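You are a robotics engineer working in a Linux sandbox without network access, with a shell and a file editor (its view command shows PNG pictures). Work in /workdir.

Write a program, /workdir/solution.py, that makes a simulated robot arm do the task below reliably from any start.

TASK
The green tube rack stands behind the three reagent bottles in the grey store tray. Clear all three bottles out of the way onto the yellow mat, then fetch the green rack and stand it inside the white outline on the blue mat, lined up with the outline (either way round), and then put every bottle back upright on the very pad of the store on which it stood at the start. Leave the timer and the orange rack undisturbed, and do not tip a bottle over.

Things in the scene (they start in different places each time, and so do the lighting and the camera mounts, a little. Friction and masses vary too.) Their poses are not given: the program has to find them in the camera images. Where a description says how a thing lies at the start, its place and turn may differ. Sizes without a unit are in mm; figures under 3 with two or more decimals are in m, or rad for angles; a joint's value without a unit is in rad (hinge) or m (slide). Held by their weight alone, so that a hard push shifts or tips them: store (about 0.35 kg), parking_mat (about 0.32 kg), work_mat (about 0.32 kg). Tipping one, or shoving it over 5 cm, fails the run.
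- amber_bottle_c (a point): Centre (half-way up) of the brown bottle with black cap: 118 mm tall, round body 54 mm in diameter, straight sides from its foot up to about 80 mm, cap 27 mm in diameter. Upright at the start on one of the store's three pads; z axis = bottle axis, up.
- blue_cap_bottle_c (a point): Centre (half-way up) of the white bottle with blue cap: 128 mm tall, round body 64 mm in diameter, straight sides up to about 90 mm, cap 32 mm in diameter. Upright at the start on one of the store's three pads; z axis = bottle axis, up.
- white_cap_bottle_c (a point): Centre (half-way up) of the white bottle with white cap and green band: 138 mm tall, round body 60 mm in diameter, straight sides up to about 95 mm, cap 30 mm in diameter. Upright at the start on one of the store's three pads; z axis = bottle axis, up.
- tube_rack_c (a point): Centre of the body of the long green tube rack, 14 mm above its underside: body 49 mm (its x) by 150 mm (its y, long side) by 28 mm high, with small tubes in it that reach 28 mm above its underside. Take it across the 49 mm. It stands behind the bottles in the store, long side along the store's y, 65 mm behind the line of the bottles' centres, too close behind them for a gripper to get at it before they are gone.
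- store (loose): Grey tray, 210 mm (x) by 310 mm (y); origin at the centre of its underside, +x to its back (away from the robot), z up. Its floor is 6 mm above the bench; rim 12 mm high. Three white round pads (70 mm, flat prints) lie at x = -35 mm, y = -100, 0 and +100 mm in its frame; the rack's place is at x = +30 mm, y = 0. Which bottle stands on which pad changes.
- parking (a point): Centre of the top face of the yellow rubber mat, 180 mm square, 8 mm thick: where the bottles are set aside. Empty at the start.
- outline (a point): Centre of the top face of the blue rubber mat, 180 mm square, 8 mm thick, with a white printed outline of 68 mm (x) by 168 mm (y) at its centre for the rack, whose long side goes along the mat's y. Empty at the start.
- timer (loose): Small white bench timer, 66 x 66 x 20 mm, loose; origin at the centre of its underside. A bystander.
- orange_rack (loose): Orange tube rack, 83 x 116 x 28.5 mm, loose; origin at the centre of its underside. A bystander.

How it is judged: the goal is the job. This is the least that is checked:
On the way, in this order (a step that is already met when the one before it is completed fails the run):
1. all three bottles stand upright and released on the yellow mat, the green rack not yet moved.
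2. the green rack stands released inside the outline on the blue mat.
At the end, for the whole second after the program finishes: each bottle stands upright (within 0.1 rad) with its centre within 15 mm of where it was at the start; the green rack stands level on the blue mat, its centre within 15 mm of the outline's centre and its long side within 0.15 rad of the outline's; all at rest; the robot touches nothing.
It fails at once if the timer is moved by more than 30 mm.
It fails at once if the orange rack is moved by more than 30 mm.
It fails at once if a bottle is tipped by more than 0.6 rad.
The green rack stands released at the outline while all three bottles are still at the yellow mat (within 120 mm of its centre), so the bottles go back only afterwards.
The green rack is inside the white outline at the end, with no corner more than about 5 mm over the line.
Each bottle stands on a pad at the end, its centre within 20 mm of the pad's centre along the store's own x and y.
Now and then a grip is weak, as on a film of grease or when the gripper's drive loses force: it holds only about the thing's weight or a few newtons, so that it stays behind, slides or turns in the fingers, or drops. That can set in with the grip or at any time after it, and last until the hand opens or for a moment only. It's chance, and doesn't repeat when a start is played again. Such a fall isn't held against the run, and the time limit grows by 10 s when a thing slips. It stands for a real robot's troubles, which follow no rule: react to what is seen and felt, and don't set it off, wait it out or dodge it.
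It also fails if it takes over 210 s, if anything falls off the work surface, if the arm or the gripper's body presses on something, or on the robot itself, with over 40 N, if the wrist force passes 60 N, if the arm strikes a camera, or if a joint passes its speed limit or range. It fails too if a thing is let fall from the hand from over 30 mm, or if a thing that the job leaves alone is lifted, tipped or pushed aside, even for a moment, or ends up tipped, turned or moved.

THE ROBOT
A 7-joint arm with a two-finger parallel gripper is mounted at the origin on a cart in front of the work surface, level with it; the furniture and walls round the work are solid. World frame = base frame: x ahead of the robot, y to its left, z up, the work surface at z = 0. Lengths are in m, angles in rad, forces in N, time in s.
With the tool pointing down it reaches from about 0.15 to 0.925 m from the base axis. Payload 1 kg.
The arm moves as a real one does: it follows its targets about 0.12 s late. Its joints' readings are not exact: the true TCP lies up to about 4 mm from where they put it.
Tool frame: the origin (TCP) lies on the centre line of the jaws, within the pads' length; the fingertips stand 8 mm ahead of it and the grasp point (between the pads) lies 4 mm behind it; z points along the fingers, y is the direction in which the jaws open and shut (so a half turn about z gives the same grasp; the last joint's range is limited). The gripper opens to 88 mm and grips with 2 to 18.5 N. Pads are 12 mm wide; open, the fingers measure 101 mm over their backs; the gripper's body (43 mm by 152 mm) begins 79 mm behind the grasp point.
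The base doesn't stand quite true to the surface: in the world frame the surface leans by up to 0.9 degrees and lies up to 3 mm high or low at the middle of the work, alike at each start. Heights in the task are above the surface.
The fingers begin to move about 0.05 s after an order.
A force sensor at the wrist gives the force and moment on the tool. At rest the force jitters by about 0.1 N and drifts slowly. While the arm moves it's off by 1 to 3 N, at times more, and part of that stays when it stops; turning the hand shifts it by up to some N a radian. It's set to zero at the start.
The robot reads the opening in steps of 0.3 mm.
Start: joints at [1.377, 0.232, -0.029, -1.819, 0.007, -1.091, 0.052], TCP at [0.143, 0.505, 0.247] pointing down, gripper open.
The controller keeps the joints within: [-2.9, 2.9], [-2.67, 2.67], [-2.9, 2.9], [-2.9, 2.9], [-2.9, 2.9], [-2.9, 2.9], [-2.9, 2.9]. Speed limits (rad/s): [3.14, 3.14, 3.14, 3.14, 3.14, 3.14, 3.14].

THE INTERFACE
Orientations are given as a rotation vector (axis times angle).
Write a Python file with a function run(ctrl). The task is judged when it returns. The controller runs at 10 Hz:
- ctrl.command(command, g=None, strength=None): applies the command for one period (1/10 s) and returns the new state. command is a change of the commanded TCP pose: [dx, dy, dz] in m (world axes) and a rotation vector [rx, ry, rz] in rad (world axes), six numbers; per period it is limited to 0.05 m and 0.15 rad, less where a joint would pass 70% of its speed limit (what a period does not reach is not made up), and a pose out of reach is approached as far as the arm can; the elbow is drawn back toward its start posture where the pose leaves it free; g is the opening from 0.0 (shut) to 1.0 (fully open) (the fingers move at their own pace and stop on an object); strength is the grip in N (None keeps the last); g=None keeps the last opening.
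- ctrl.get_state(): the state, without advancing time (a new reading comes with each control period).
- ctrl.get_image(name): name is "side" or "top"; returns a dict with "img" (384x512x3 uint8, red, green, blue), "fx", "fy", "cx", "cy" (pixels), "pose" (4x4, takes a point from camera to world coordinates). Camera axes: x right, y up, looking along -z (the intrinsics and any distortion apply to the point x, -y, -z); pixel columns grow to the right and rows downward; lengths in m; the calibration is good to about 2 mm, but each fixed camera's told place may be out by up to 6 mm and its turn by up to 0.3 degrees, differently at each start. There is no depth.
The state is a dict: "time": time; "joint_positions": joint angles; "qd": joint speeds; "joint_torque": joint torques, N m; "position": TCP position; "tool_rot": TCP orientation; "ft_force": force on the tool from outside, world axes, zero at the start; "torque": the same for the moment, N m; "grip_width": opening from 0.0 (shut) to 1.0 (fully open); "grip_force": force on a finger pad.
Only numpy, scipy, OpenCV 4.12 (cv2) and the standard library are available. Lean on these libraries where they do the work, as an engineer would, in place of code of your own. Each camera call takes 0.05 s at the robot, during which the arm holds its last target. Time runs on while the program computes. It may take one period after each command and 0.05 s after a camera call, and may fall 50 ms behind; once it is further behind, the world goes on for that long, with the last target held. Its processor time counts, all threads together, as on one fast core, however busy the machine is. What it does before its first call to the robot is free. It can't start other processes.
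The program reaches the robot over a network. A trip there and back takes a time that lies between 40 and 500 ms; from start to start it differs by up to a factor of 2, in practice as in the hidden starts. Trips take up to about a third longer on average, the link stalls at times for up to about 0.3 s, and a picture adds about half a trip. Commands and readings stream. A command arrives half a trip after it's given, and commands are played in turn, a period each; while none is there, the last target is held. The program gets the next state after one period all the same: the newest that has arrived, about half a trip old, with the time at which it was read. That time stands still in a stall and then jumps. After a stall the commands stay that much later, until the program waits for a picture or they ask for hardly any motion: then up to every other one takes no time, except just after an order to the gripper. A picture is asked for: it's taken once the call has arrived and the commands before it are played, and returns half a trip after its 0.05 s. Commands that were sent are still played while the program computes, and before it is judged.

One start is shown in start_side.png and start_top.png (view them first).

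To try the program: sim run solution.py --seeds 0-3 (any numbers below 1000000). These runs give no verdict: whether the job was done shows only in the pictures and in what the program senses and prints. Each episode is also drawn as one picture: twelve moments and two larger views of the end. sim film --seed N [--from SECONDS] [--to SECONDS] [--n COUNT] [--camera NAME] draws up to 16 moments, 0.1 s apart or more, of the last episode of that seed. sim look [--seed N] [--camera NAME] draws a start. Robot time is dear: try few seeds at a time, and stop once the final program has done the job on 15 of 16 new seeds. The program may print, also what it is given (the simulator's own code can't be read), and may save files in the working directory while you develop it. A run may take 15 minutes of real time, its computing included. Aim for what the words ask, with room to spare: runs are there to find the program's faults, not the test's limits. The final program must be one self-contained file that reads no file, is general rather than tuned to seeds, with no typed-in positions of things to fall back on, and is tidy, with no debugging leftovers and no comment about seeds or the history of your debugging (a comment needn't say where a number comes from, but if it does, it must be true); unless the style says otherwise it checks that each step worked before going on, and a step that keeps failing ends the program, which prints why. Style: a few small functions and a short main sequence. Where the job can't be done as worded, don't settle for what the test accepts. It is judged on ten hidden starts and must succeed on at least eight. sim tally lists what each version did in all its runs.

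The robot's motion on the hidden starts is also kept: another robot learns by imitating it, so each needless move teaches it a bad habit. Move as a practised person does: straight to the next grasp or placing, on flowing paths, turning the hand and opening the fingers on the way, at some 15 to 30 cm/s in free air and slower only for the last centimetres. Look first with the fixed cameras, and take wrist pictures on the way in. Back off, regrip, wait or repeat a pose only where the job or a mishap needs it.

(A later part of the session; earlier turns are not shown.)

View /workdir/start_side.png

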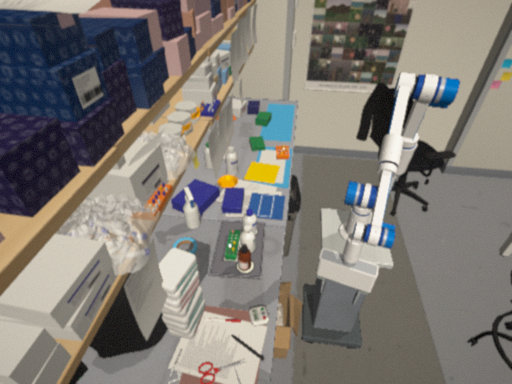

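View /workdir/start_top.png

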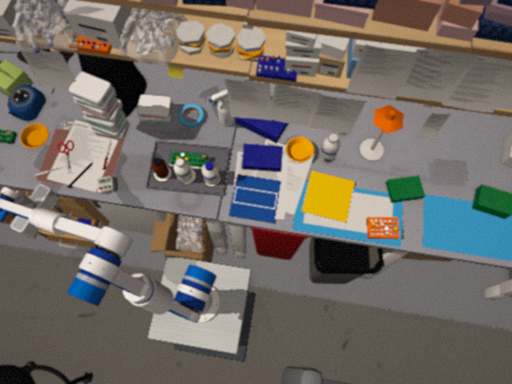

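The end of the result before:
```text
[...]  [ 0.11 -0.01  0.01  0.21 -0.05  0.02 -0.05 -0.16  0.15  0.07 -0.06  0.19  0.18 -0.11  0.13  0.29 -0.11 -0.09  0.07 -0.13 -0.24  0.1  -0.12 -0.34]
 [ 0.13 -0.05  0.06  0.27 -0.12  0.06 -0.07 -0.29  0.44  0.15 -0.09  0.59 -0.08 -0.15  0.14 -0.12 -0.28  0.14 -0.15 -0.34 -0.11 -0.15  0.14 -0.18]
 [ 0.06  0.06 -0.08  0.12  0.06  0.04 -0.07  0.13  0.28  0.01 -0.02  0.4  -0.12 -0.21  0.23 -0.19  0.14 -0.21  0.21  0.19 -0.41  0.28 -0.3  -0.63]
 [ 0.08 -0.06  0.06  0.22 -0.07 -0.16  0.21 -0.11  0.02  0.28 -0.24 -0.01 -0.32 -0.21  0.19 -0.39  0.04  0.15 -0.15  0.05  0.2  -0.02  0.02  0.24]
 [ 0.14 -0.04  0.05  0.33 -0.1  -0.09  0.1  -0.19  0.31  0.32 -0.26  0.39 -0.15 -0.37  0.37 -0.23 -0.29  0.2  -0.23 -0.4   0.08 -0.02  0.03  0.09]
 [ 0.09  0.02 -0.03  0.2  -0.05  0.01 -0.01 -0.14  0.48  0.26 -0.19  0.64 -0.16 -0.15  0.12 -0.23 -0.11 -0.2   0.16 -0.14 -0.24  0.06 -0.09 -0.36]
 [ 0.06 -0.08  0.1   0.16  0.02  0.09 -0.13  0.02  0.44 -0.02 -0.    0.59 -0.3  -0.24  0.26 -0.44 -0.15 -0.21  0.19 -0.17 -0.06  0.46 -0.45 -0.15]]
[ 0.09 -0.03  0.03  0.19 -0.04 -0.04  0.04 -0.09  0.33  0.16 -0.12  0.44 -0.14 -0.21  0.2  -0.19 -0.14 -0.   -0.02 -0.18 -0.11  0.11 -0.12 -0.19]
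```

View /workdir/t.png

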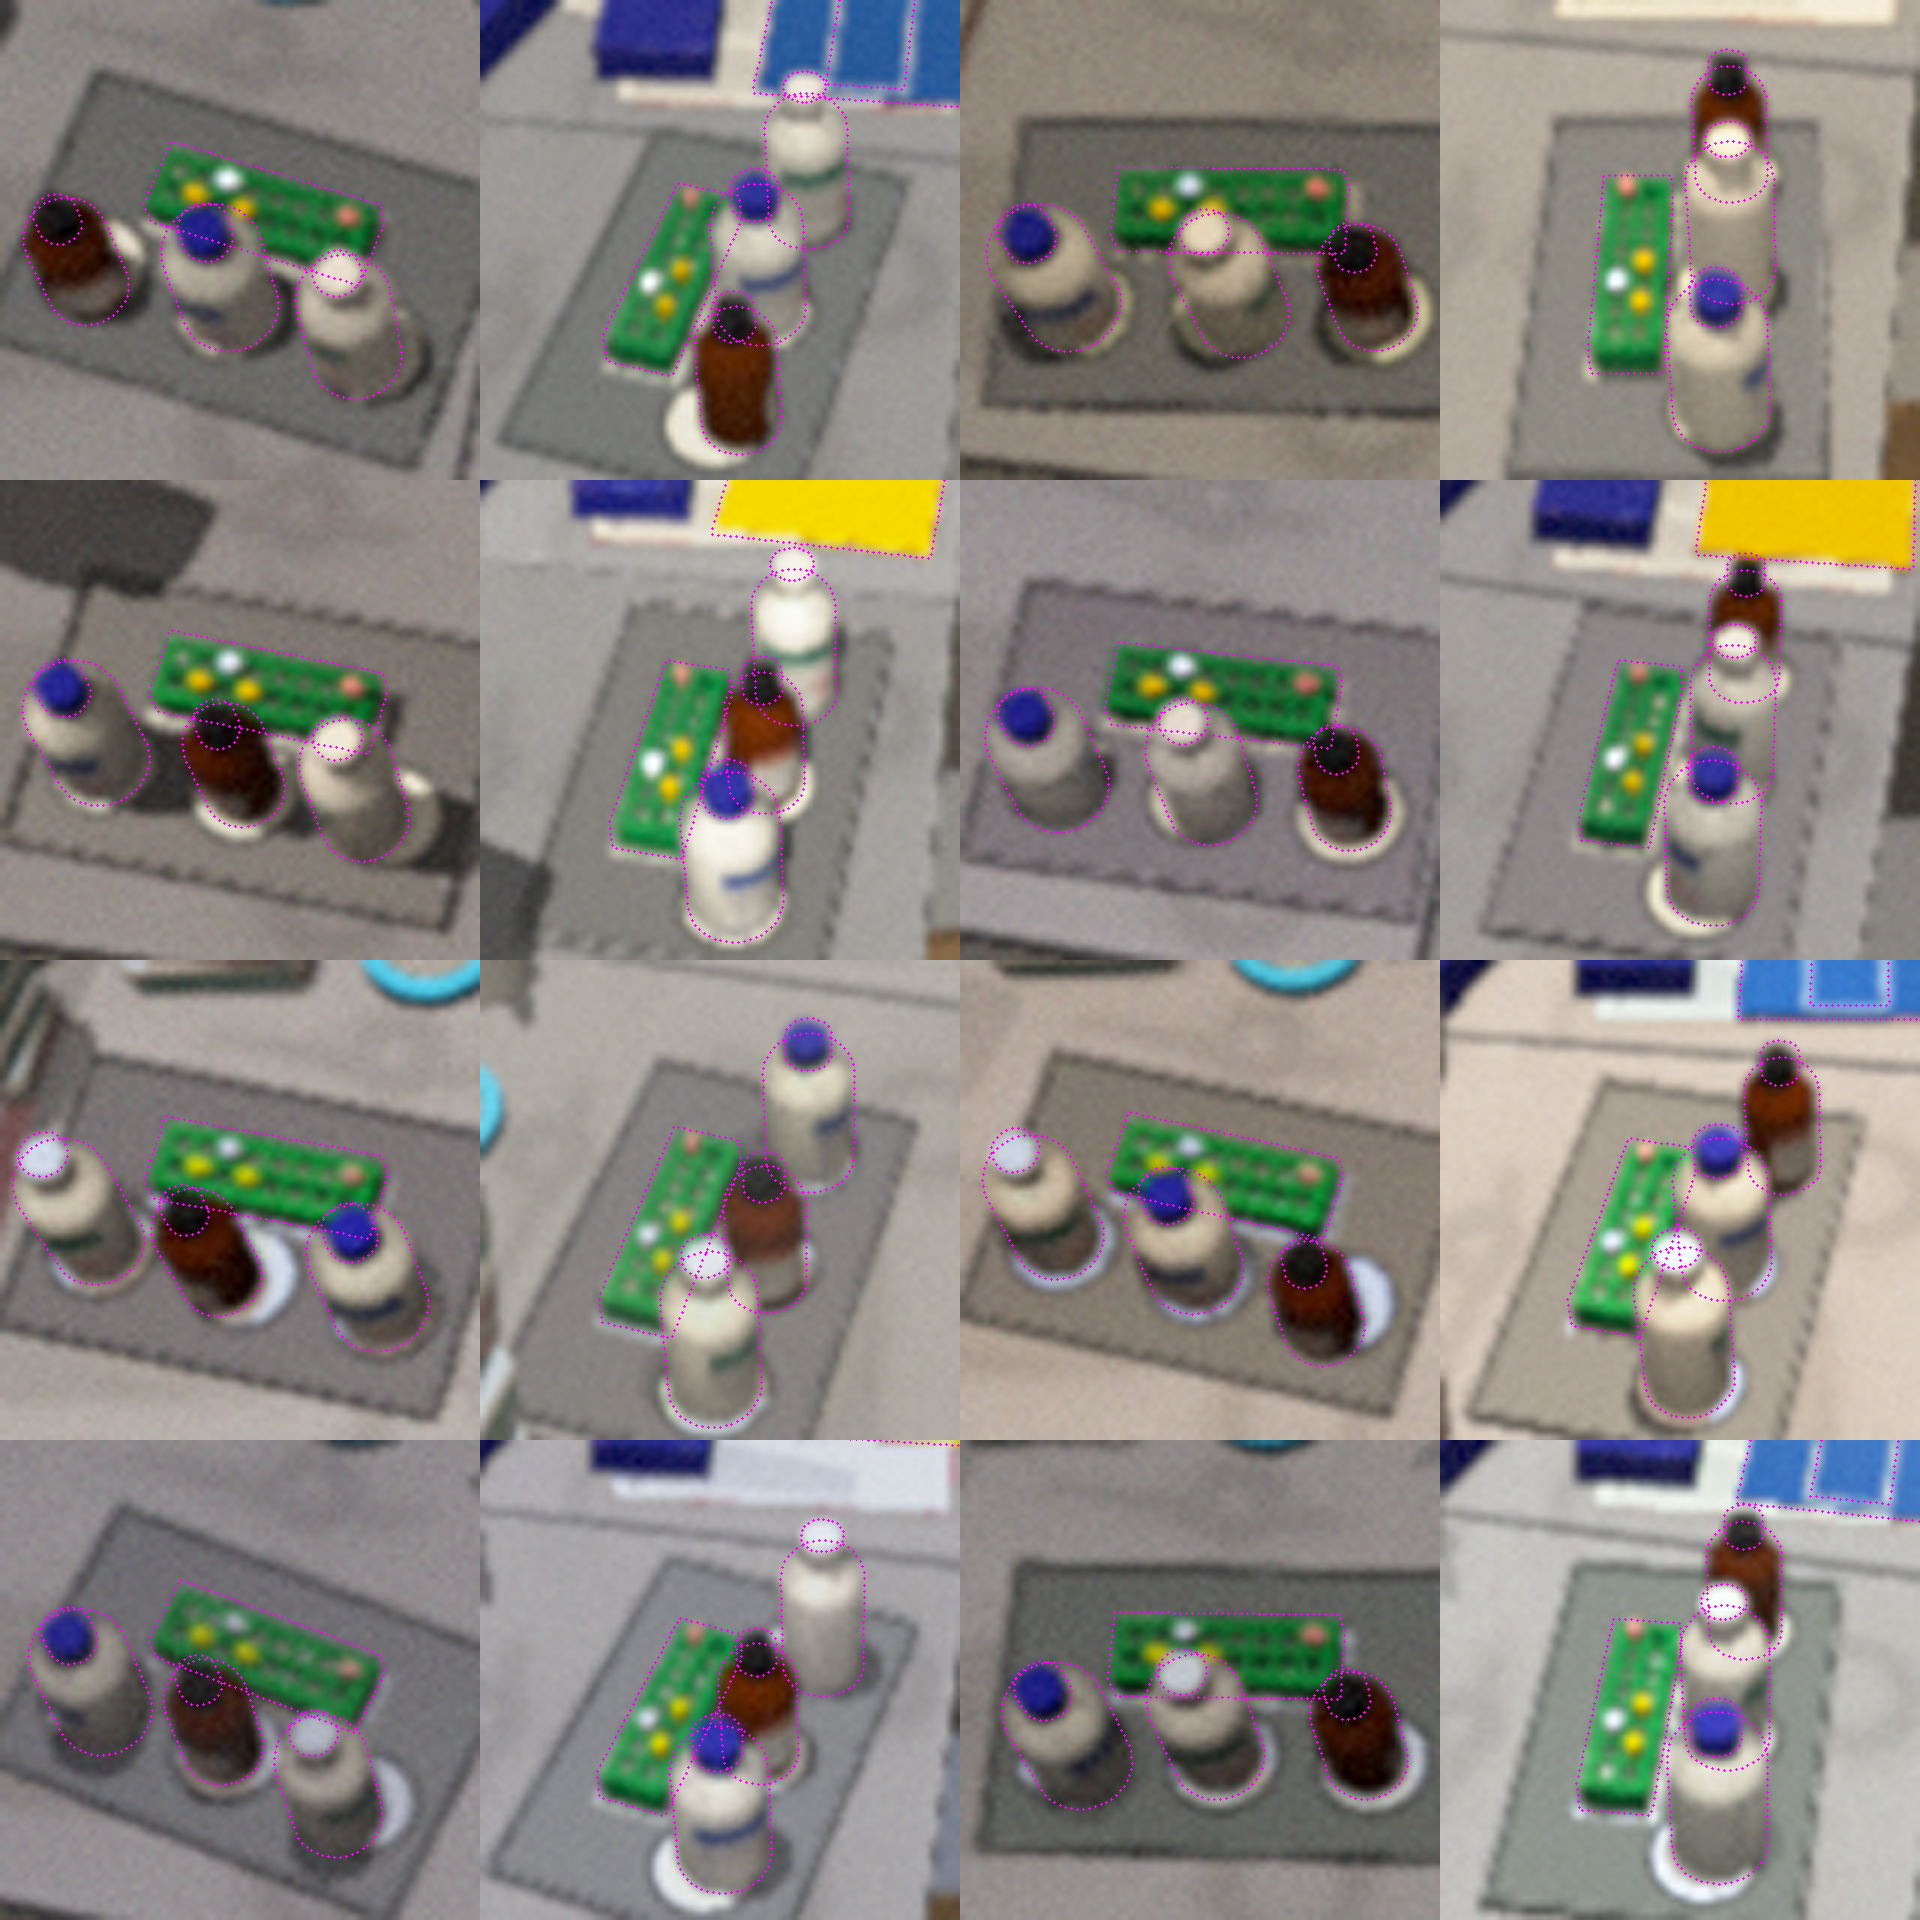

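```bash
cd /workdir; cat per.py > e1.py; cat >> e1.py <<'E'

import pickle
class Arm:
    def __init__(s, ctrl):
        s.ctrl=ctrl; s.st=ctrl.get_state(); s.p=s.st['position'].copy(); s.R=Rotation.from_rotvec(s.st['tool_rot']); s.log=[]; s.tag=''; s.pics=[]
    def step(s,p=None,R=None,g=None):
        p=s.p if p is None else p; R=s.R if R is None else R
        s.st=s.ctrl.command(np.r_[p-s.p,(R*s.R.inv()).as_rotvec()],g=g,strength=18.5); s.p=p; s.R=R
        s.log.append(dict(s.st,cmd=p,tag=s.tag))
    def pic(s):
        s.pics.append(dict(top=s.ctrl.get_image('top'),side=s.ctrl.get_image('side'),state=s.ctrl.get_state(),tag=s.tag)); return s.pics[-1]
    def arch(s,goal,yaw,h,r):
        a=np.r_[s.p[:2],max(h,s.p[2]+.001)]; b=np.r_[goal[:2],h]; u=(b-a)/np.linalg.norm(b-a)
        t=np.linspace(0,1,15)[:,None]; bez=lambda p,q,w:(1-t)**2*p+2*t*(1-t)*q+t*t*w
        P=np.vstack([s.p,bez(a-[0,0,min(r,a[2]-s.p[2])],a,a+u*.05),bez(b-u*.05,b,b-[0,0,r]),goal])
        c=np.r_[0,np.cumsum(np.linalg.norm(np.diff(P,axis=0),axis=1))]; L=c[-1]
        x=np.linspace(0,L,400); m=(x[1:]+x[:-1])/2
        v=np.minimum(.27,np.minimum(np.sqrt(2*.4*m),np.sqrt(2*.25*(L-m))))
        T=np.r_[0,np.cumsum(np.diff(x)/v)]; n=int(np.ceil(T[-1]*10))
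        R0=s.R; dR=(Rotation.from_euler('xz',[np.pi,yaw+np.pi/2])*R0.inv()).as_rotvec()
        for d in np.interp(np.arange(1,n+1)/n*T[-1],T,x):
            s.step(np.array([np.interp(d,c,k) for k in P.T]),Rotation.from_rotvec(dR*np.clip((d/L-.15)/.6,0,1))*R0)
def run(ctrl):
    A=Arm(ctrl); d=A.pic(); pl,P,obs,sc=survey([View(d['top']),View(d['side'])])
    zz=lambda p: pl@(1,p[0]-.45,p[1]+.1)
    B=sorted(['amber','blue','white'],key=lambda n:P[n][1])
    body=dict(amber=.066,blue=.076,white=.081,rack=.014); cap=dict(amber=.108,blue=.118,white=.128)
    def move(n,a,b,gz):
        A.tag=n+' go';A.arch(a[:3]+[0,0,gz],a[3],.18,.035)
        A.tag=n+' close';A.step();A.step(g=0)
        for _ in range(12):A.step()
        A.pic()
        A.tag=n+' carry';A.arch(b[:3]+[0,0,gz+.005],b[3],.055+gz if n!='rack' else .19,.02)
        A.tag=n+' down'
        for _ in range(3):A.step()
        f=A.st['ft_force'][2]
        for _ in range(14):
            A.step(A.p-[0,0,.0008])
            if A.st['ft_force'][2]>f+4:break
        for _ in range(3):A.step()
        A.tag=n+' open';A.step(g=1)
        for _ in range(7):A.step()
        A.pic()
    slots=[np.r_[q[:2],zz(q)+MAT,P['yellow'][3]] for q in place([(.042,-.048,0),(-.042,0,0),(.042,.048,0)],P['yellow'])]
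    try:
        for n,q in zip(B,slots): move(n,P[n],q,body[n])
        move('rack',P['rack'],P['bluemat']+[0,0,MAT,0],.014)
        for n,q in list(zip(B,slots))[::-1]: move(n,q,P[n],cap[n])
        for _ in range(6):A.step(A.p+[0,0,.015])
    finally:
        pickle.dump(dict(log=A.log,pics=A.pics,P=P,pl=pl,slots=slots,B=B),open('data/e1_%d.pkl'%int(abs(d['top']['pose'][0,3])*1e7),'wb'))
E
cat > pl.py <<'E'
import pickle,sys,numpy as np
np.set_printoptions(precision=1,suppress=True,linewidth=200,floatmode='fixed')
d=pickle.load(open(sys.argv[1],'rb'));a,b=map(float,sys.argv[2:4])
for s in d['log']:
    if a<=s['time']<=b: print('%.2f'%s['time'],s.get('tag',''),s['cmd']*1000,(s['position']-s['cmd'])*1000,'F',s['ft_force'],'w %.1f gf %.1f'%(s['grip_width']*88,s['grip_force']))
q=np.array([s['joint_positions'] for s in d['log']]);print(q.min(0),q.max(0))
E
time sim run e1.py --seeds 6; python3 pl.py data/e1_2028772.pkl 0 22; ls pics
```

```text
seed 6: ran (83.83 s, 0.44 s of it while the program computed)
  peaks (forces smoothed over 0.04 s; joint_speed as a share of its limit): {'wrist_N': 32.74, 'joint_speed': 0.29}
seed 6 drawn, picture: /workdir/pics/film_9_6.png
1 run
0.95 white go [145.2 502.5 246.1] [-1.8  2.5  0.0] F [ 0.0 -0.0 -0.0] w 88.1 gf 0.0
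1.19 white go [149.3 496.9 245.4] [-5.9  8.0  0.7] F [-0.1  0.1 -0.1] w 88.1 gf 0.0
1.27 white go [155.7 488.3 244.0] [-12.4  16.7   2.1] F [ 0.0  0.0 -0.0] w 88.1 gf 0.0
1.38 white go [164.5 476.5 242.0] [-21.1  28.5   4.2] F [-0.0  0.0 -0.1] w 88.1 gf 0.0
1.48 white go [175.6 461.5 239.4] [-30.9  42.3   7.1] F [-0.2  0.4  0.1] w 88.1 gf 0.0
1.57 white go [189.0 443.4 236.2] [-40.1  54.5   9.5] F [ 0.1 -0.3  0.8] w 88.1 gf 0.0
1.68 white go [204.4 422.5 232.4] [-48.1  65.3  11.7] F [-0.6 -0.1 -0.3] w 88.1 gf 0.0
1.77 white go [220.2 401.2 228.6] [-55.6  75.5  13.7] F [-0.6  0.7 -0.2] w 88.1 gf 0.0
1.85 white go [236.1 379.8 224.8] [-63.2  85.9  15.7] F [-0.6  0.1  0.5] w 88.1 gf 0.0
1.98 white go [251.9 358.5 221.0] [-61.4  83.8  15.4] F [-0.5  0.3 -0.4] w 88.1 gf 0.0
2.08 white go [267.7 337.1 217.2] [-62.1  84.6  15.6] F [-0.9  0.7 -0.0] w 88.1 gf 0.0
2.18 white go [283.5 315.8 213.4] [-62.2  84.7  15.7] F [ 0.6  0.2 -1.4] w 88.1 gf 0.0
2.27 white go [299.3 294.4 209.6] [-64.8  88.3  16.3] F [ 0.1  0.6 -0.6] w 88.1 gf 0.0
2.37 white go [315.1 273.1 205.8] [-64.9  88.3  16.4] F [-1.1  0.9 -0.6] w 88.1 gf 0.0
2.48 white go [330.9 251.7 201.9] [-63.6  86.5  16.0] F [-0.3 -0.1  0.4] w 88.1 gf 0.0
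2.59 white go [346.7 230.4 198.1] [-61.0  83.0  15.4] F [0.3 0.1 0.7] w 88.1 gf 0.0
2.67 white go [362.5 209.0 194.3] [-63.7  86.5  16.1] F [-0.2  0.6 -0.3] w 88.1 gf 0.0
2.78 white go [378.3 187.7 190.5] [-62.4  84.8  16.5] F [-0.1 -1.1  0.2] w 88.1 gf 0.0
2.87 white go [393.9 166.6 186.7] [-64.9  88.1  17.5] F [-1.1 -0.2 -0.2] w 88.1 gf 0.0
2.98 white go [407.8 147.9 180.1] [-60.4  82.0  19.6] F [-1.1 -0.4  0.1] w 88.1 gf 0.0
3.08 white go [417.9 134.2 167.0] [-55.6  73.8  28.3] F [0.3 1.1 0.1] w 88.1 gf 0.0
3.18 white go [421.8 128.9 149.0] [-44.4  57.5  42.0] F [0.4 1.2 1.6] w 88.1 gf 0.0
3.28 white go [421.9 128.8 132.2] [-29.2  37.3  54.6] F [-0.6 -0.1  0.2] w 88.1 gf 0.0
3.36 white go [421.9 128.8 117.8] [-18.6  23.4  63.9] F [0.7 0.9 1.0] w 88.1 gf 0.0
3.48 white go [421.9 128.8 105.9] [-5.4  7.0 62.5] F [-0.2  0.2  0.7] w 88.1 gf 0.0
3.58 white go [421.9 128.8  96.5] [-0.0 -0.8 54.5] F [-0.4 -0.7  0.5] w 88.1 gf 0.0
3.67 white go [421.9 128.8  89.5] [ 0.5 -2.1 46.2] F [-0.7  0.6 -1.3] w 88.1 gf 0.0
3.77 white go [421.9 128.8  85.0] [ 0.5 -2.3 37.2] F [-0.7 -0.3  0.4] w 88.1 gf 0.0
3.88 white go [421.9 128.8  82.8] [ 0.5 -2.1 26.2] F [-0.4  0.1  0.0] w 88.1 gf 0.0
3.98 white close [421.9 128.8  82.8] [ 0.4 -1.4 16.2] F [-0.1  0.7 -0.1] w 88.1 gf 0.0
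4.08 white close [421.9 128.8  82.8] [ 0.2 -0.7  8.6] F [-0.7 -0.2  0.2] w 88.1 gf 0.0
4.18 white close [421.9 128.8  82.8] [ 0.1 -0.3  3.4] F [-0.1  0.2  0.0] w 88.1 gf 0.0
4.27 white close [421.9 128.8  82.8] [ 0.1 -0.1  1.3] F [-0.2  0.1  0.3] w 88.1 gf 0.0
4.38 white close [421.9 128.8  82.8] [ 0.1 -0.0  0.5] F [-0.2  0.1  0.2] w 81.8 gf 0.0
4.48 white close [421.9 128.8  82.8] [ 0.1 -0.0 -0.0] F [-0.3 -0.0 -0.1] w 64.8 gf 0.0
4.58 white close [421.9 128.8  82.8] [ 0.1 -0.0 -0.1] F [-0.3 -0.1  0.5] w 59.9 gf 18.5
4.69 white close [421.9 128.8  82.8] [ 0.0 -0.0 -0.1] F [-0.0  0.0 -0.8] w 59.9 gf 18.5
4.77 white close [421.9 128.8  82.8] [-0.2 -0.0 -0.1] F [-0.0 -0.2 -1.2] w 59.9 gf 18.5
4.89 white close [421.9 128.8  82.8] [-0.4 -0.1 -0.1] F [-0.1 -0.0 -1.9] w 59.9 gf 18.5
4.97 white close [421.9 128.8  82.8] [-0.4 -0.1 -0.0] F [-0.4 -0.1 -1.9] w 59.9 gf 18.5
5.08 white close [421.9 128.8  82.8] [-0.2 -0.0  0.1] F [-0.2 -0.1 -1.9] w 59.9 gf 18.5
5.18 white close [421.9 128.8  82.8] [-0.1  0.0  0.2] F [-0.5 -0.0 -1.9] w 59.9 gf 18.5
5.29 white close [421.9 128.8  82.8] [-0.0  0.0  0.3] F [-0.4  0.2 -1.8] w 59.9 gf 18.5
6.12 white carry [421.9 128.8  85.8] [ 0.1  0.0 -2.6] F [-0.5 -0.1 -2.1] w 59.9 gf 18.5
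6.19 white carry [421.9 128.8  92.5] [ 0.1  0.0 -9.3] F [-0.5 -0.1 -1.9] w 59.9 gf 18.5
6.32 white carry [421.9 128.8 103.0] [ -0.1  -0.1 -19.0] F [-0.2  0.2 -2.1] w 59.9 gf 18.5
6.37 white carry [422.0 128.6 117.4] [ -0.8  -0.1 -32.2] F [-0.3  0.1 -2.0] w 59.9 gf 18.5
6.48 white carry [423.6 117.5 130.5] [ -3.2  10.7 -38.6] F [-0.5  0.4 -2.6] w 59.9 gf 18.5
6.60 white carry [426.6  96.2 135.3] [ -5.2  32.1 -30.8] F [-0.3 -0.8 -2.5] w 59.9 gf 18.5
6.67 white carry [430.2  70.8 136.0] [ -8.2  57.2 -21.7] F [-0.2  0.5 -2.0] w 59.9 gf 18.5
6.82 white carry [434.0  44.6 136.0] [-9.2 71.0 -5.6] F [ 0.2  0.7 -0.5] w 59.9 gf 18.5
6.92 white carry [437.7  18.3 136.0] [-10.4  79.5  -0.6] F [-0.4 -0.1 -1.2] w 59.9 gf 18.5
7.01 white carry [441.5  -7.9 136.0] [-11.4  85.5   0.6] F [-0.9  0.8 -1.5] w 59.9 gf 18.5
7.10 white carry [445.2 -34.1 136.0] [-11.9  88.3   1.3] F [-1.0  0.8 -1.3] w 59.9 gf 18.5
7.22 white carry [449.0 -60.4 136.0] [-11.1  83.9   2.0] F [ 0.0  0.0 -2.5] w 59.9 gf 18.5
7.32 white carry [452.7 -86.6 136.0] [-11.4  85.5   2.0] F [-0.5  1.0 -0.9] w 59.9 gf 18.5
7.40 white carry [ 456.4 -112.8  136.0] [-12.2  92.0   2.0] F [ 0.1  1.0 -0.7] w 59.9 gf 18.5
7.51 white carry [ 460.2 -139.0  136.0] [-11.9  90.5   2.0] F [-0.5 -0.4 -2.4] w 59.9 gf 18.5
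7.62 white carry [ 463.9 -164.7  136.0] [-11.4  87.7   2.1] F [-0.2 -0.5 -2.9] w 59.9 gf 18.5
7.72 white carry [ 467.2 -188.0  136.0] [-11.0  84.9   2.1] F [-0.2 -0.1 -0.9] w 59.9 gf 18.5
7.83 white carry [ 470.2 -209.0  136.0] [-10.0  77.1   2.2] F [-0.6  0.2 -1.9] w 59.9 gf 18.5
7.91 white carry [ 472.8 -227.6  135.4] [-10.0  73.4   2.9] F [-0.6 -0.3 -1.5] w 59.9 gf 18.5
8.02 white carry [ 475.1 -243.5  132.7] [-8.9 62.6  5.7] F [ 0.2 -0.0 -2.4] w 59.9 gf 18.5
8.08 white carry [ 476.9 -255.9  126.8] [-8.6 60.2 11.5] F [-0.3 -1.1 -2.5] w 59.9 gf 18.5
8.22 white carry [ 477.6 -261.1  116.9] [-5.7 38.9 20.9] F [-0.2 -0.1 -1.9] w 59.9 gf 18.5
8.32 white carry [ 477.6 -261.2  107.8] [-3.2 22.2 27.9] F [-0.1 -0.5 -1.3] w 59.9 gf 18.5
8.40 white carry [ 477.6 -261.2  101.1] [-1.9 10.9 30.9] F [-0.4  0.0 -1.8] w 59.9 gf 18.5
8.53 white carry [ 477.6 -261.2   96.7] [-0.4  1.7 24.8] F [-0.9  0.1 -1.7] w 59.9 gf 18.5
8.62 white carry [ 477.6 -261.2   94.7] [ 0.9 -0.1 18.3] F [-0.2 -0.2 -1.7] w 59.9 gf 18.5
8.72 white down [ 477.6 -261.2   94.7] [0.7 0.4 9.5] F [-0.4 -0.0 -1.6] w 59.9 gf 18.5
8.77 white down [ 477.6 -261.2   94.7] [0.5 0.5 7.0] F [-0.4  0.1 -1.6] w 59.9 gf 18.5
8.93 white down [ 477.6 -261.2   94.7] [0.3 0.4 1.4] F [-0.5  0.1 -1.8] w 59.9 gf 18.5
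9.03 white down [ 477.6 -261.2   93.9] [0.3 0.3 1.4] F [-0.1  0.2 -1.5] w 59.9 gf 18.5
9.10 white down [ 477.6 -261.2   93.1] [0.2 0.2 1.8] F [-0.2  0.1 -1.7] w 59.9 gf 18.5
9.21 white down [ 477.6 -261.2   92.3] [0.1 0.2 2.0] F [-0.4 -0.2 -1.8] w 59.9 gf 18.5
9.31 white down [ 477.6 -261.2   91.5] [-0.0  0.1  2.3] F [-0.2 -0.1 -1.6] w 59.9 gf 18.5
9.41 white down [ 477.6 -261.2   90.7] [0.0 0.1 2.6] F [ 0.0 -0.1 -1.8] w 59.9 gf 18.5
9.52 white down [ 477.6 -261.2   89.9] [0.0 0.1 2.8] F [-0.3 -0.3 -1.8] w 59.9 gf 18.5
9.62 white down [ 477.6 -261.2   89.1] [0.1 0.1 3.0] F [-0.1 -0.1 -1.6] w 59.9 gf 18.5
9.71 white down [ 477.6 -261.2   88.3] [0.1 0.0 3.3] F [-0.4  0.2 -1.9] w 59.9 gf 18.5
9.78 white down [ 477.6 -261.2   87.5] [0.1 0.0 3.7] F [-0.1  0.2 -1.7] w 59.9 gf 18.5
9.93 white down [ 477.6 -261.2   86.7] [0.2 0.1 3.7] F [-0.5  0.6  0.2] w 59.9 gf 18.5
10.02 white down [ 477.6 -261.2   85.9] [ 0.5 -0.1  4.5] F [-1.7  1.8  6.0] w 59.9 gf 18.5
10.12 white down [ 477.6 -261.2   85.9] [ 0.8 -0.4  4.5] F [-2.9  2.7 11.3] w 59.9 gf 18.5
10.22 white down [ 477.6 -261.2   85.9] [ 1.1 -0.7  4.4] F [-3.6  3.4 16.0] w 59.9 gf 18.4
10.31 white down [ 477.6 -261.2   85.9] [ 1.5 -1.1  4.4] F [-3.8  3.0 17.0] w 59.9 gf 18.4
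10.42 white open [ 477.6 -261.2   85.9] [ 1.8 -1.3  4.4] F [-3.9  3.2 17.3] w 59.9 gf 18.4
10.48 white open [ 477.6 -261.2   85.9] [ 1.8 -1.3  4.4] F [-3.8  3.3 17.3] w 59.9 gf 18.4
10.62 white open [ 477.6 -261.2   85.9] [ 2.5 -1.6  3.5] F [ 0.3 -0.2 -0.3] w 61.9 gf 0.0
10.72 white open [ 477.6 -261.2   85.9] [ 0.8 -0.3  1.7] F [-0.3 -0.2 -0.2] w 75.5 gf 0.0
10.80 white open [ 477.6 -261.2   85.9] [ 0.3 -0.1  1.0] F [-0.6  0.0 -0.0] w 85.8 gf 0.0
10.93 white open [ 477.6 -261.2   85.9] [ 0.3 -0.1  0.7] F [-0.5  0.1  0.3] w 87.8 gf 0.0
11.02 white open [ 477.6 -261.2   85.9] [ 0.2 -0.1  0.4] F [-0.6  0.1  0.2] w 88.1 gf 0.0
11.12 white open [ 477.6 -261.2   85.9] [ 0.1 -0.0  0.2] F [-0.3  0.1  0.2] w 88.1 gf 0.0
11.96 amber go [ 477.6 -261.2   89.0] [ 0.1  0.0 -2.8] F [-0.3 -0.1 -0.1] w 88.1 gf 0.0
12.06 amber go [ 477.6 -261.2   95.9] [ 0.1  0.0 -9.6] F [-0.4  0.1  0.1] w 88.1 gf 0.0
12.15 amber go [ 477.6 -261.2  106.6] [ -0.2   0.2 -19.7] F [-0.2  0.0  0.1] w 88.1 gf 0.0
12.22 amber go [ 477.6 -261.2  121.1] [ -0.6   0.4 -32.8] F [-0.3  0.1  0.0] w 88.1 gf 0.0
12.22 amber go [ 477.6 -261.2  139.5] [ -0.6   0.4 -51.2] F [-0.3  0.1  0.0] w 88.1 gf 0.0
12.46 amber go [ 477.5 -257.6  161.2] [  0.0  -3.5 -57.7] F [-0.2  0.0  0.2] w 88.1 gf 0.0
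12.53 amber go [ 476.5 -237.7  176.5] [  1.4 -23.6 -69.7] F [-0.0  0.3 -0.2] w 88.1 gf 0.0
12.65 amber go [ 475.1 -211.6  180.0] [  1.7 -49.1 -62.4] F [-0.5 -0.2  0.3] w 88.1 gf 0.0
12.74 amber go [ 473.8 -185.1  180.0] [  3.4 -75.8 -47.1] F [-1.5 -0.0 -0.1] w 88.1 gf 0.0
12.85 amber go [ 472.5 -158.7  180.0] [   4.6 -100.0  -25.4] F [-1.5 -0.6 -0.0] w 88.1 gf 0.0
12.93 amber go [ 471.2 -132.2  180.0] [   6.0 -117.4  -11.8] F [-1.0 -0.5  0.8] w 88.1 gf 0.0
13.01 amber go [ 469.8 -105.7  180.0] [   7.9 -126.7   -2.0] F [-0.7 -0.9 -0.3] w 88.1 gf 0.0
13.15 amber go [468.5 -79.3 180.0] [   7.0 -116.1    1.9] F [ 0.5  1.1 -0.3] w 88.1 gf 0.0
13.26 amber go [467.2 -52.8 180.0] [   6.8 -113.6    2.0] F [-0.8 -0.2 -1.4] w 88.1 gf 0.0
13.35 amber go [465.8 -26.4 180.0] [   7.0 -115.7    2.0] F [-0.3 -0.9 -0.2] w 88.1 gf 0.0
13.44 amber go [464.5   0.1 180.0] [   7.2 -117.9    2.0] F [-1.2 -0.1 -0.3] w 88.1 gf 0.0
13.52 amber go [463.2  26.5 180.0] [   7.6 -124.5    2.0] F [-0.5  1.2 -1.2] w 88.1 gf 0.0
13.66 amber go [461.9  53.0 180.0] [   7.2 -113.4    2.0] F [-0.1 -0.2 -0.3] w 88.1 gf 0.0
13.75 amber go [460.5  79.4 180.0] [   7.3 -115.5    2.0] F [ 0.7 -0.0  0.5] w 88.1 gf 0.0
13.86 amber go [459.2 105.9 180.0] [   7.3 -113.3    2.0] F [ 0.2 -0.6  0.9] w 88.1 gf 0.0
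13.96 amber go [457.9 132.3 180.0] [   7.4 -113.2    2.0] F [-0.1 -0.2 -0.8] w 88.1 gf 0.0
14.06 amber go [456.5 158.8 180.0] [   7.5 -113.2    2.0] F [ 0.0  0.0 -0.0] w 88.1 gf 0.0
14.16 amber go [455.2 184.7 178.6] [   6.7 -112.7    3.4] F [-0.0  0.8  1.1] w 88.1 gf 0.0
14.26 amber go [454.2 206.2 169.5] [   6.2 -108.0   12.7] F [-0.2 -0.5  0.7] w 88.1 gf 0.0
14.34 amber go [453.7 216.1 151.2] [  5.7 -95.8  31.1] F [-0.3 -0.0  0.9] w 88.1 gf 0.0
14.46 amber go [453.6 216.6 132.4] [  4.3 -65.5  49.9] F [-0.5  0.8 -0.1] w 88.1 gf 0.0
14.53 amber go [453.6 216.6 115.9] [  3.6 -48.1  65.7] F [-0.4  0.5  1.0] w 88.1 gf 0.0
14.59 amber go [453.6 216.6 101.8] [  2.9 -31.8  77.2] F [0.3 0.4 0.8] w 88.1 gf 0.0
14.59 amber go [453.6 216.6  90.1] [  2.9 -31.8  88.9] F [0.3 0.4 0.8] w 88.1 gf 0.0
14.86 amber go [453.6 216.6  80.8] [ 1.9  1.2 59.6] F [-0.4 -0.1 -0.3] w 88.1 gf 0.0
14.91 amber go [453.6 216.6  74.0] [ 1.6  1.5 57.6] F [-0.6  0.4 -0.3] w 88.1 gf 0.0
15.07 amber go [453.6 216.6  69.6] [ 1.6  0.9 43.0] F [ 0.2 -0.2  0.7] w 88.1 gf 0.0
15.15 amber go [453.6 216.6  67.3] [ 1.3  0.5 34.4] F [0.3 0.9 0.1] w 88.1 gf 0.0
15.26 amber close [453.6 216.6  67.3] [ 0.5  0.1 21.6] F [ 0.1  0.4 -0.7] w 88.1 gf 0.0
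15.36 amber close [453.6 216.6  67.3] [ 0.2  0.0 12.5] F [-0.5  0.1  0.1] w 88.1 gf 0.0
15.46 amber close [453.6 216.6  67.3] [0.2 0.0 6.2] F [-0.8  0.0 -0.1] w 88.1 gf 0.0
15.53 amber close [453.6 216.6  67.3] [0.1 0.1 3.4] F [-0.3 -0.1  0.1] w 88.1 gf 0.0
15.66 amber close [453.6 216.6  67.3] [0.1 0.1 0.8] F [-0.2  0.3  0.1] w 88.1 gf 0.0
15.76 amber close [453.6 216.6  67.3] [-0.2 -0.0  0.4] F [-0.4  0.1 -0.0] w 77.8 gf 0.0
15.82 amber close [453.6 216.6  67.3] [-0.4 -0.2  0.3] F [-0.2  0.1  0.1] w 66.2 gf 0.0
15.95 amber close [453.6 216.6  67.3] [-0.8 -0.3  0.2] F [-0.8  0.1  0.9] w 52.9 gf 18.5
16.04 amber close [453.6 216.6  67.3] [-0.8 -0.3  0.2] F [-1.3 -0.1  1.7] w 52.9 gf 18.5
16.16 amber close [453.6 216.6  67.3] [-0.5 -0.2  0.2] F [-1.2  0.1  0.8] w 52.9 gf 18.5
16.27 amber close [453.6 216.6  67.3] [-0.3 -0.2  0.2] F [-0.8 -0.2  0.4] w 52.9 gf 18.5
16.35 amber close [453.6 216.6  67.3] [-0.2 -0.1  0.2] F [-1.0 -0.0  0.3] w 52.9 gf 18.5
16.44 amber close [453.6 216.6  67.3] [-0.1 -0.1  0.2] F [-0.8 -0.0  0.1] w 52.9 gf 18.5
16.57 amber close [453.6 216.6  67.3] [-0.1 -0.1  0.2] F [-0.5 -0.1 -0.4] w 52.9 gf 18.5
17.55 amber carry [453.6 216.6  70.3] [ 0.1  0.1 -2.7] F [-0.1  0.2 -2.0] w 52.9 gf 18.5
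17.65 amber carry [453.6 216.6  76.9] [ 0.1  0.1 -9.3] F [-0.3  0.0 -1.9] w 52.9 gf 18.5
17.75 amber carry [453.6 216.6  87.3] [ -0.1   0.0 -19.5] F [ 0.1 -0.0 -2.3] w 52.9 gf 18.5
17.85 amber carry [453.6 216.5 101.5] [ -0.5  -0.2 -30.7] F [-0.3  0.1 -2.3] w 52.9 gf 18.5
17.93 amber carry [452.2 206.3 115.0] [  1.1  10.0 -38.2] F [-0.2 -0.7 -2.5] w 52.9 gf 18.5
18.05 amber carry [449.1 185.4 120.1] [  4.4  31.0 -30.4] F [ 0.1  0.4 -2.1] w 52.9 gf 18.5
18.12 amber carry [445.5 160.3 121.0] [  8.1  55.4 -20.9] F [ 0.5  0.3 -2.1] w 52.9 gf 18.5
18.25 amber carry [441.8 134.3 121.0] [11.4 70.1 -5.1] F [-0.3 -0.0 -2.3] w 52.9 gf 18.5
18.33 amber carry [438.0 108.3 121.0] [13.3 79.4 -0.0] F [-0.9 -0.4 -2.1] w 52.9 gf 18.5
18.45 amber carry [434.3  82.3 121.0] [12.2 76.2  1.7] F [ 0.2  0.6 -1.7] w 52.9 gf 18.5
18.51 amber carry [430.5  56.3 121.0] [13.7 87.0  1.8] F [-0.1  1.1 -1.0] w 52.9 gf 18.5
18.66 amber carry [426.8  30.3 121.0] [11.9 73.9  1.9] F [ 0.3 -0.3 -1.6] w 52.9 gf 18.5
18.75 amber carry [423.0   4.3 121.0] [12.3 76.0  1.9] F [ 0.2  0.5 -1.9] w 52.9 gf 18.5
18.82 amber carry [419.3 -21.7 121.0] [13.5 85.3  1.9] F [ 0.1  0.7 -0.9] w 52.9 gf 18.5
18.95 amber carry [415.5 -47.7 121.0] [12.9 81.0  1.9] F [-0.6  0.7 -2.0] w 52.9 gf 18.5
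19.05 amber carry [411.8 -73.7 121.0] [13.7 84.2  1.9] F [-0.6  2.0 -2.1] w 52.9 gf 18.5
19.13 amber carry [408.0 -99.8 121.0] [14.4 88.9  1.9] F [-1.7  0.1 -2.0] w 52.9 gf 18.5
19.25 amber carry [ 404.4 -125.0  121.0] [13.7 83.8  1.9] F [-1.4  0.2 -3.3] w 52.9 gf 18.5
19.35 amber carry [ 401.1 -148.1  121.0] [12.7 80.8  2.2] F [ 0.1 -0.1 -2.0] w 52.9 gf 18.5
19.45 amber carry [ 398.1 -168.7  121.0] [11.4 75.6  2.1] F [-0.0 -0.6 -1.3] w 52.9 gf 18.5
19.54 amber carry [ 395.4 -187.0  120.1] [10.7 70.7  3.0] F [-0.3 -0.4 -1.5] w 52.9 gf 18.5
19.62 amber carry [ 393.2 -202.7  117.1] [10.1 66.5  6.1] F [ 0.2  0.3 -1.0] w 52.9 gf 18.5
19.73 amber carry [ 391.5 -214.5  110.5] [ 8.6 56.4 12.6] F [ 0.3  0.4 -1.2] w 52.9 gf 18.5
19.80 amber carry [ 390.9 -218.3  100.2] [ 7.0 45.4 22.7] F [ 0.7 -0.1 -2.3] w 52.9 gf 18.5
19.95 amber carry [ 390.9 -218.3   91.1] [ 3.3 20.2 28.6] F [ 0.2  0.6 -2.1] w 52.9 gf 18.5
20.06 amber carry [ 390.9 -218.3   84.5] [ 1.2  6.3 28.9] F [-0.1  0.6 -1.2] w 52.9 gf 18.5
20.14 amber carry [ 390.9 -218.3   80.2] [ 0.8  0.4 25.6] F [ 0.3 -0.3 -1.2] w 52.9 gf 18.5
20.15 amber carry [ 390.9 -218.3   78.1] [ 0.9  0.1 26.8] F [-0.1  0.1 -1.1] w 52.9 gf 18.5
20.34 amber down [ 390.9 -218.3   78.1] [0.3 0.1 9.5] F [-0.7  0.4 -2.3] w 52.9 gf 18.5
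20.43 amber down [ 390.9 -218.3   78.1] [0.1 0.3 4.7] F [-0.3  0.5 -1.9] w 52.9 gf 18.5
20.55 amber down [ 390.9 -218.3   78.1] [0.3 0.2 2.1] F [-0.4 -0.0 -1.6] w 52.9 gf 18.5
20.64 amber down [ 390.9 -218.3   77.3] [0.3 0.2 1.8] F [-0.5  0.0 -1.8] w 52.9 gf 18.5
20.75 amber down [ 390.9 -218.3   76.5] [0.2 0.1 2.1] F [-0.4  0.1 -1.7] w 52.9 gf 18.5
20.85 amber down [ 390.9 -218.3   75.7] [0.2 0.1 2.7] F [-0.4 -0.1 -1.8] w 52.9 gf 18.5
20.96 amber down [ 390.9 -218.3   74.9] [0.1 0.1 3.1] F [-0.3  0.1 -1.7] w 52.9 gf 18.5
21.04 amber down [ 390.9 -218.3   74.1] [0.2 0.0 3.6] F [-0.4 -0.1 -1.9] w 52.9 gf 18.5
21.12 amber down [ 390.9 -218.3   73.3] [0.2 0.0 3.9] F [-0.2 -0.0 -1.9] w 52.9 gf 18.5
21.25 amber down [ 390.9 -218.3   72.5] [0.2 0.0 3.6] F [-0.3  0.3 -2.0] w 52.9 gf 18.5
21.36 amber down [ 390.9 -218.3   71.7] [0.1 0.0 3.4] F [-0.1  0.1 -1.8] w 52.9 gf 18.5
21.45 amber down [ 390.9 -218.3   70.9] [0.1 0.1 3.9] F [-2.0  1.6  5.6] w 52.9 gf 18.5
21.53 amber down [ 390.9 -218.3   70.9] [0.1 0.1 3.9] F [-3.5  3.1 12.0] w 52.9 gf 18.5
21.60 amber down [ 390.9 -218.3   70.9] [0.1 0.0 3.8] F [-4.6  4.0 16.7] w 52.9 gf 18.5
21.74 amber down [ 390.9 -218.3   70.9] [ 0.2 -0.0  3.8] F [-7.2  6.3 26.4] w 52.9 gf 18.5
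21.85 amber open [ 390.9 -218.3   70.9] [ 0.2 -0.1  3.7] F [-8.4  7.5 31.6] w 52.9 gf 18.5
21.91 amber open [ 390.9 -218.3   70.9] [ 0.2 -0.1  3.7] F [-8.4  7.4 31.1] w 52.9 gf 18.5
[-0.8  0.1 -0.3 -2.2 -0.1 -1.1 -2.4] [ 1.4  0.7  0.2 -1.5  0.1 -0.6  0.1]
film_9_6.png
look_1.png

real	1m3.152s
user	0m0.022s
sys	0m0.004s
```

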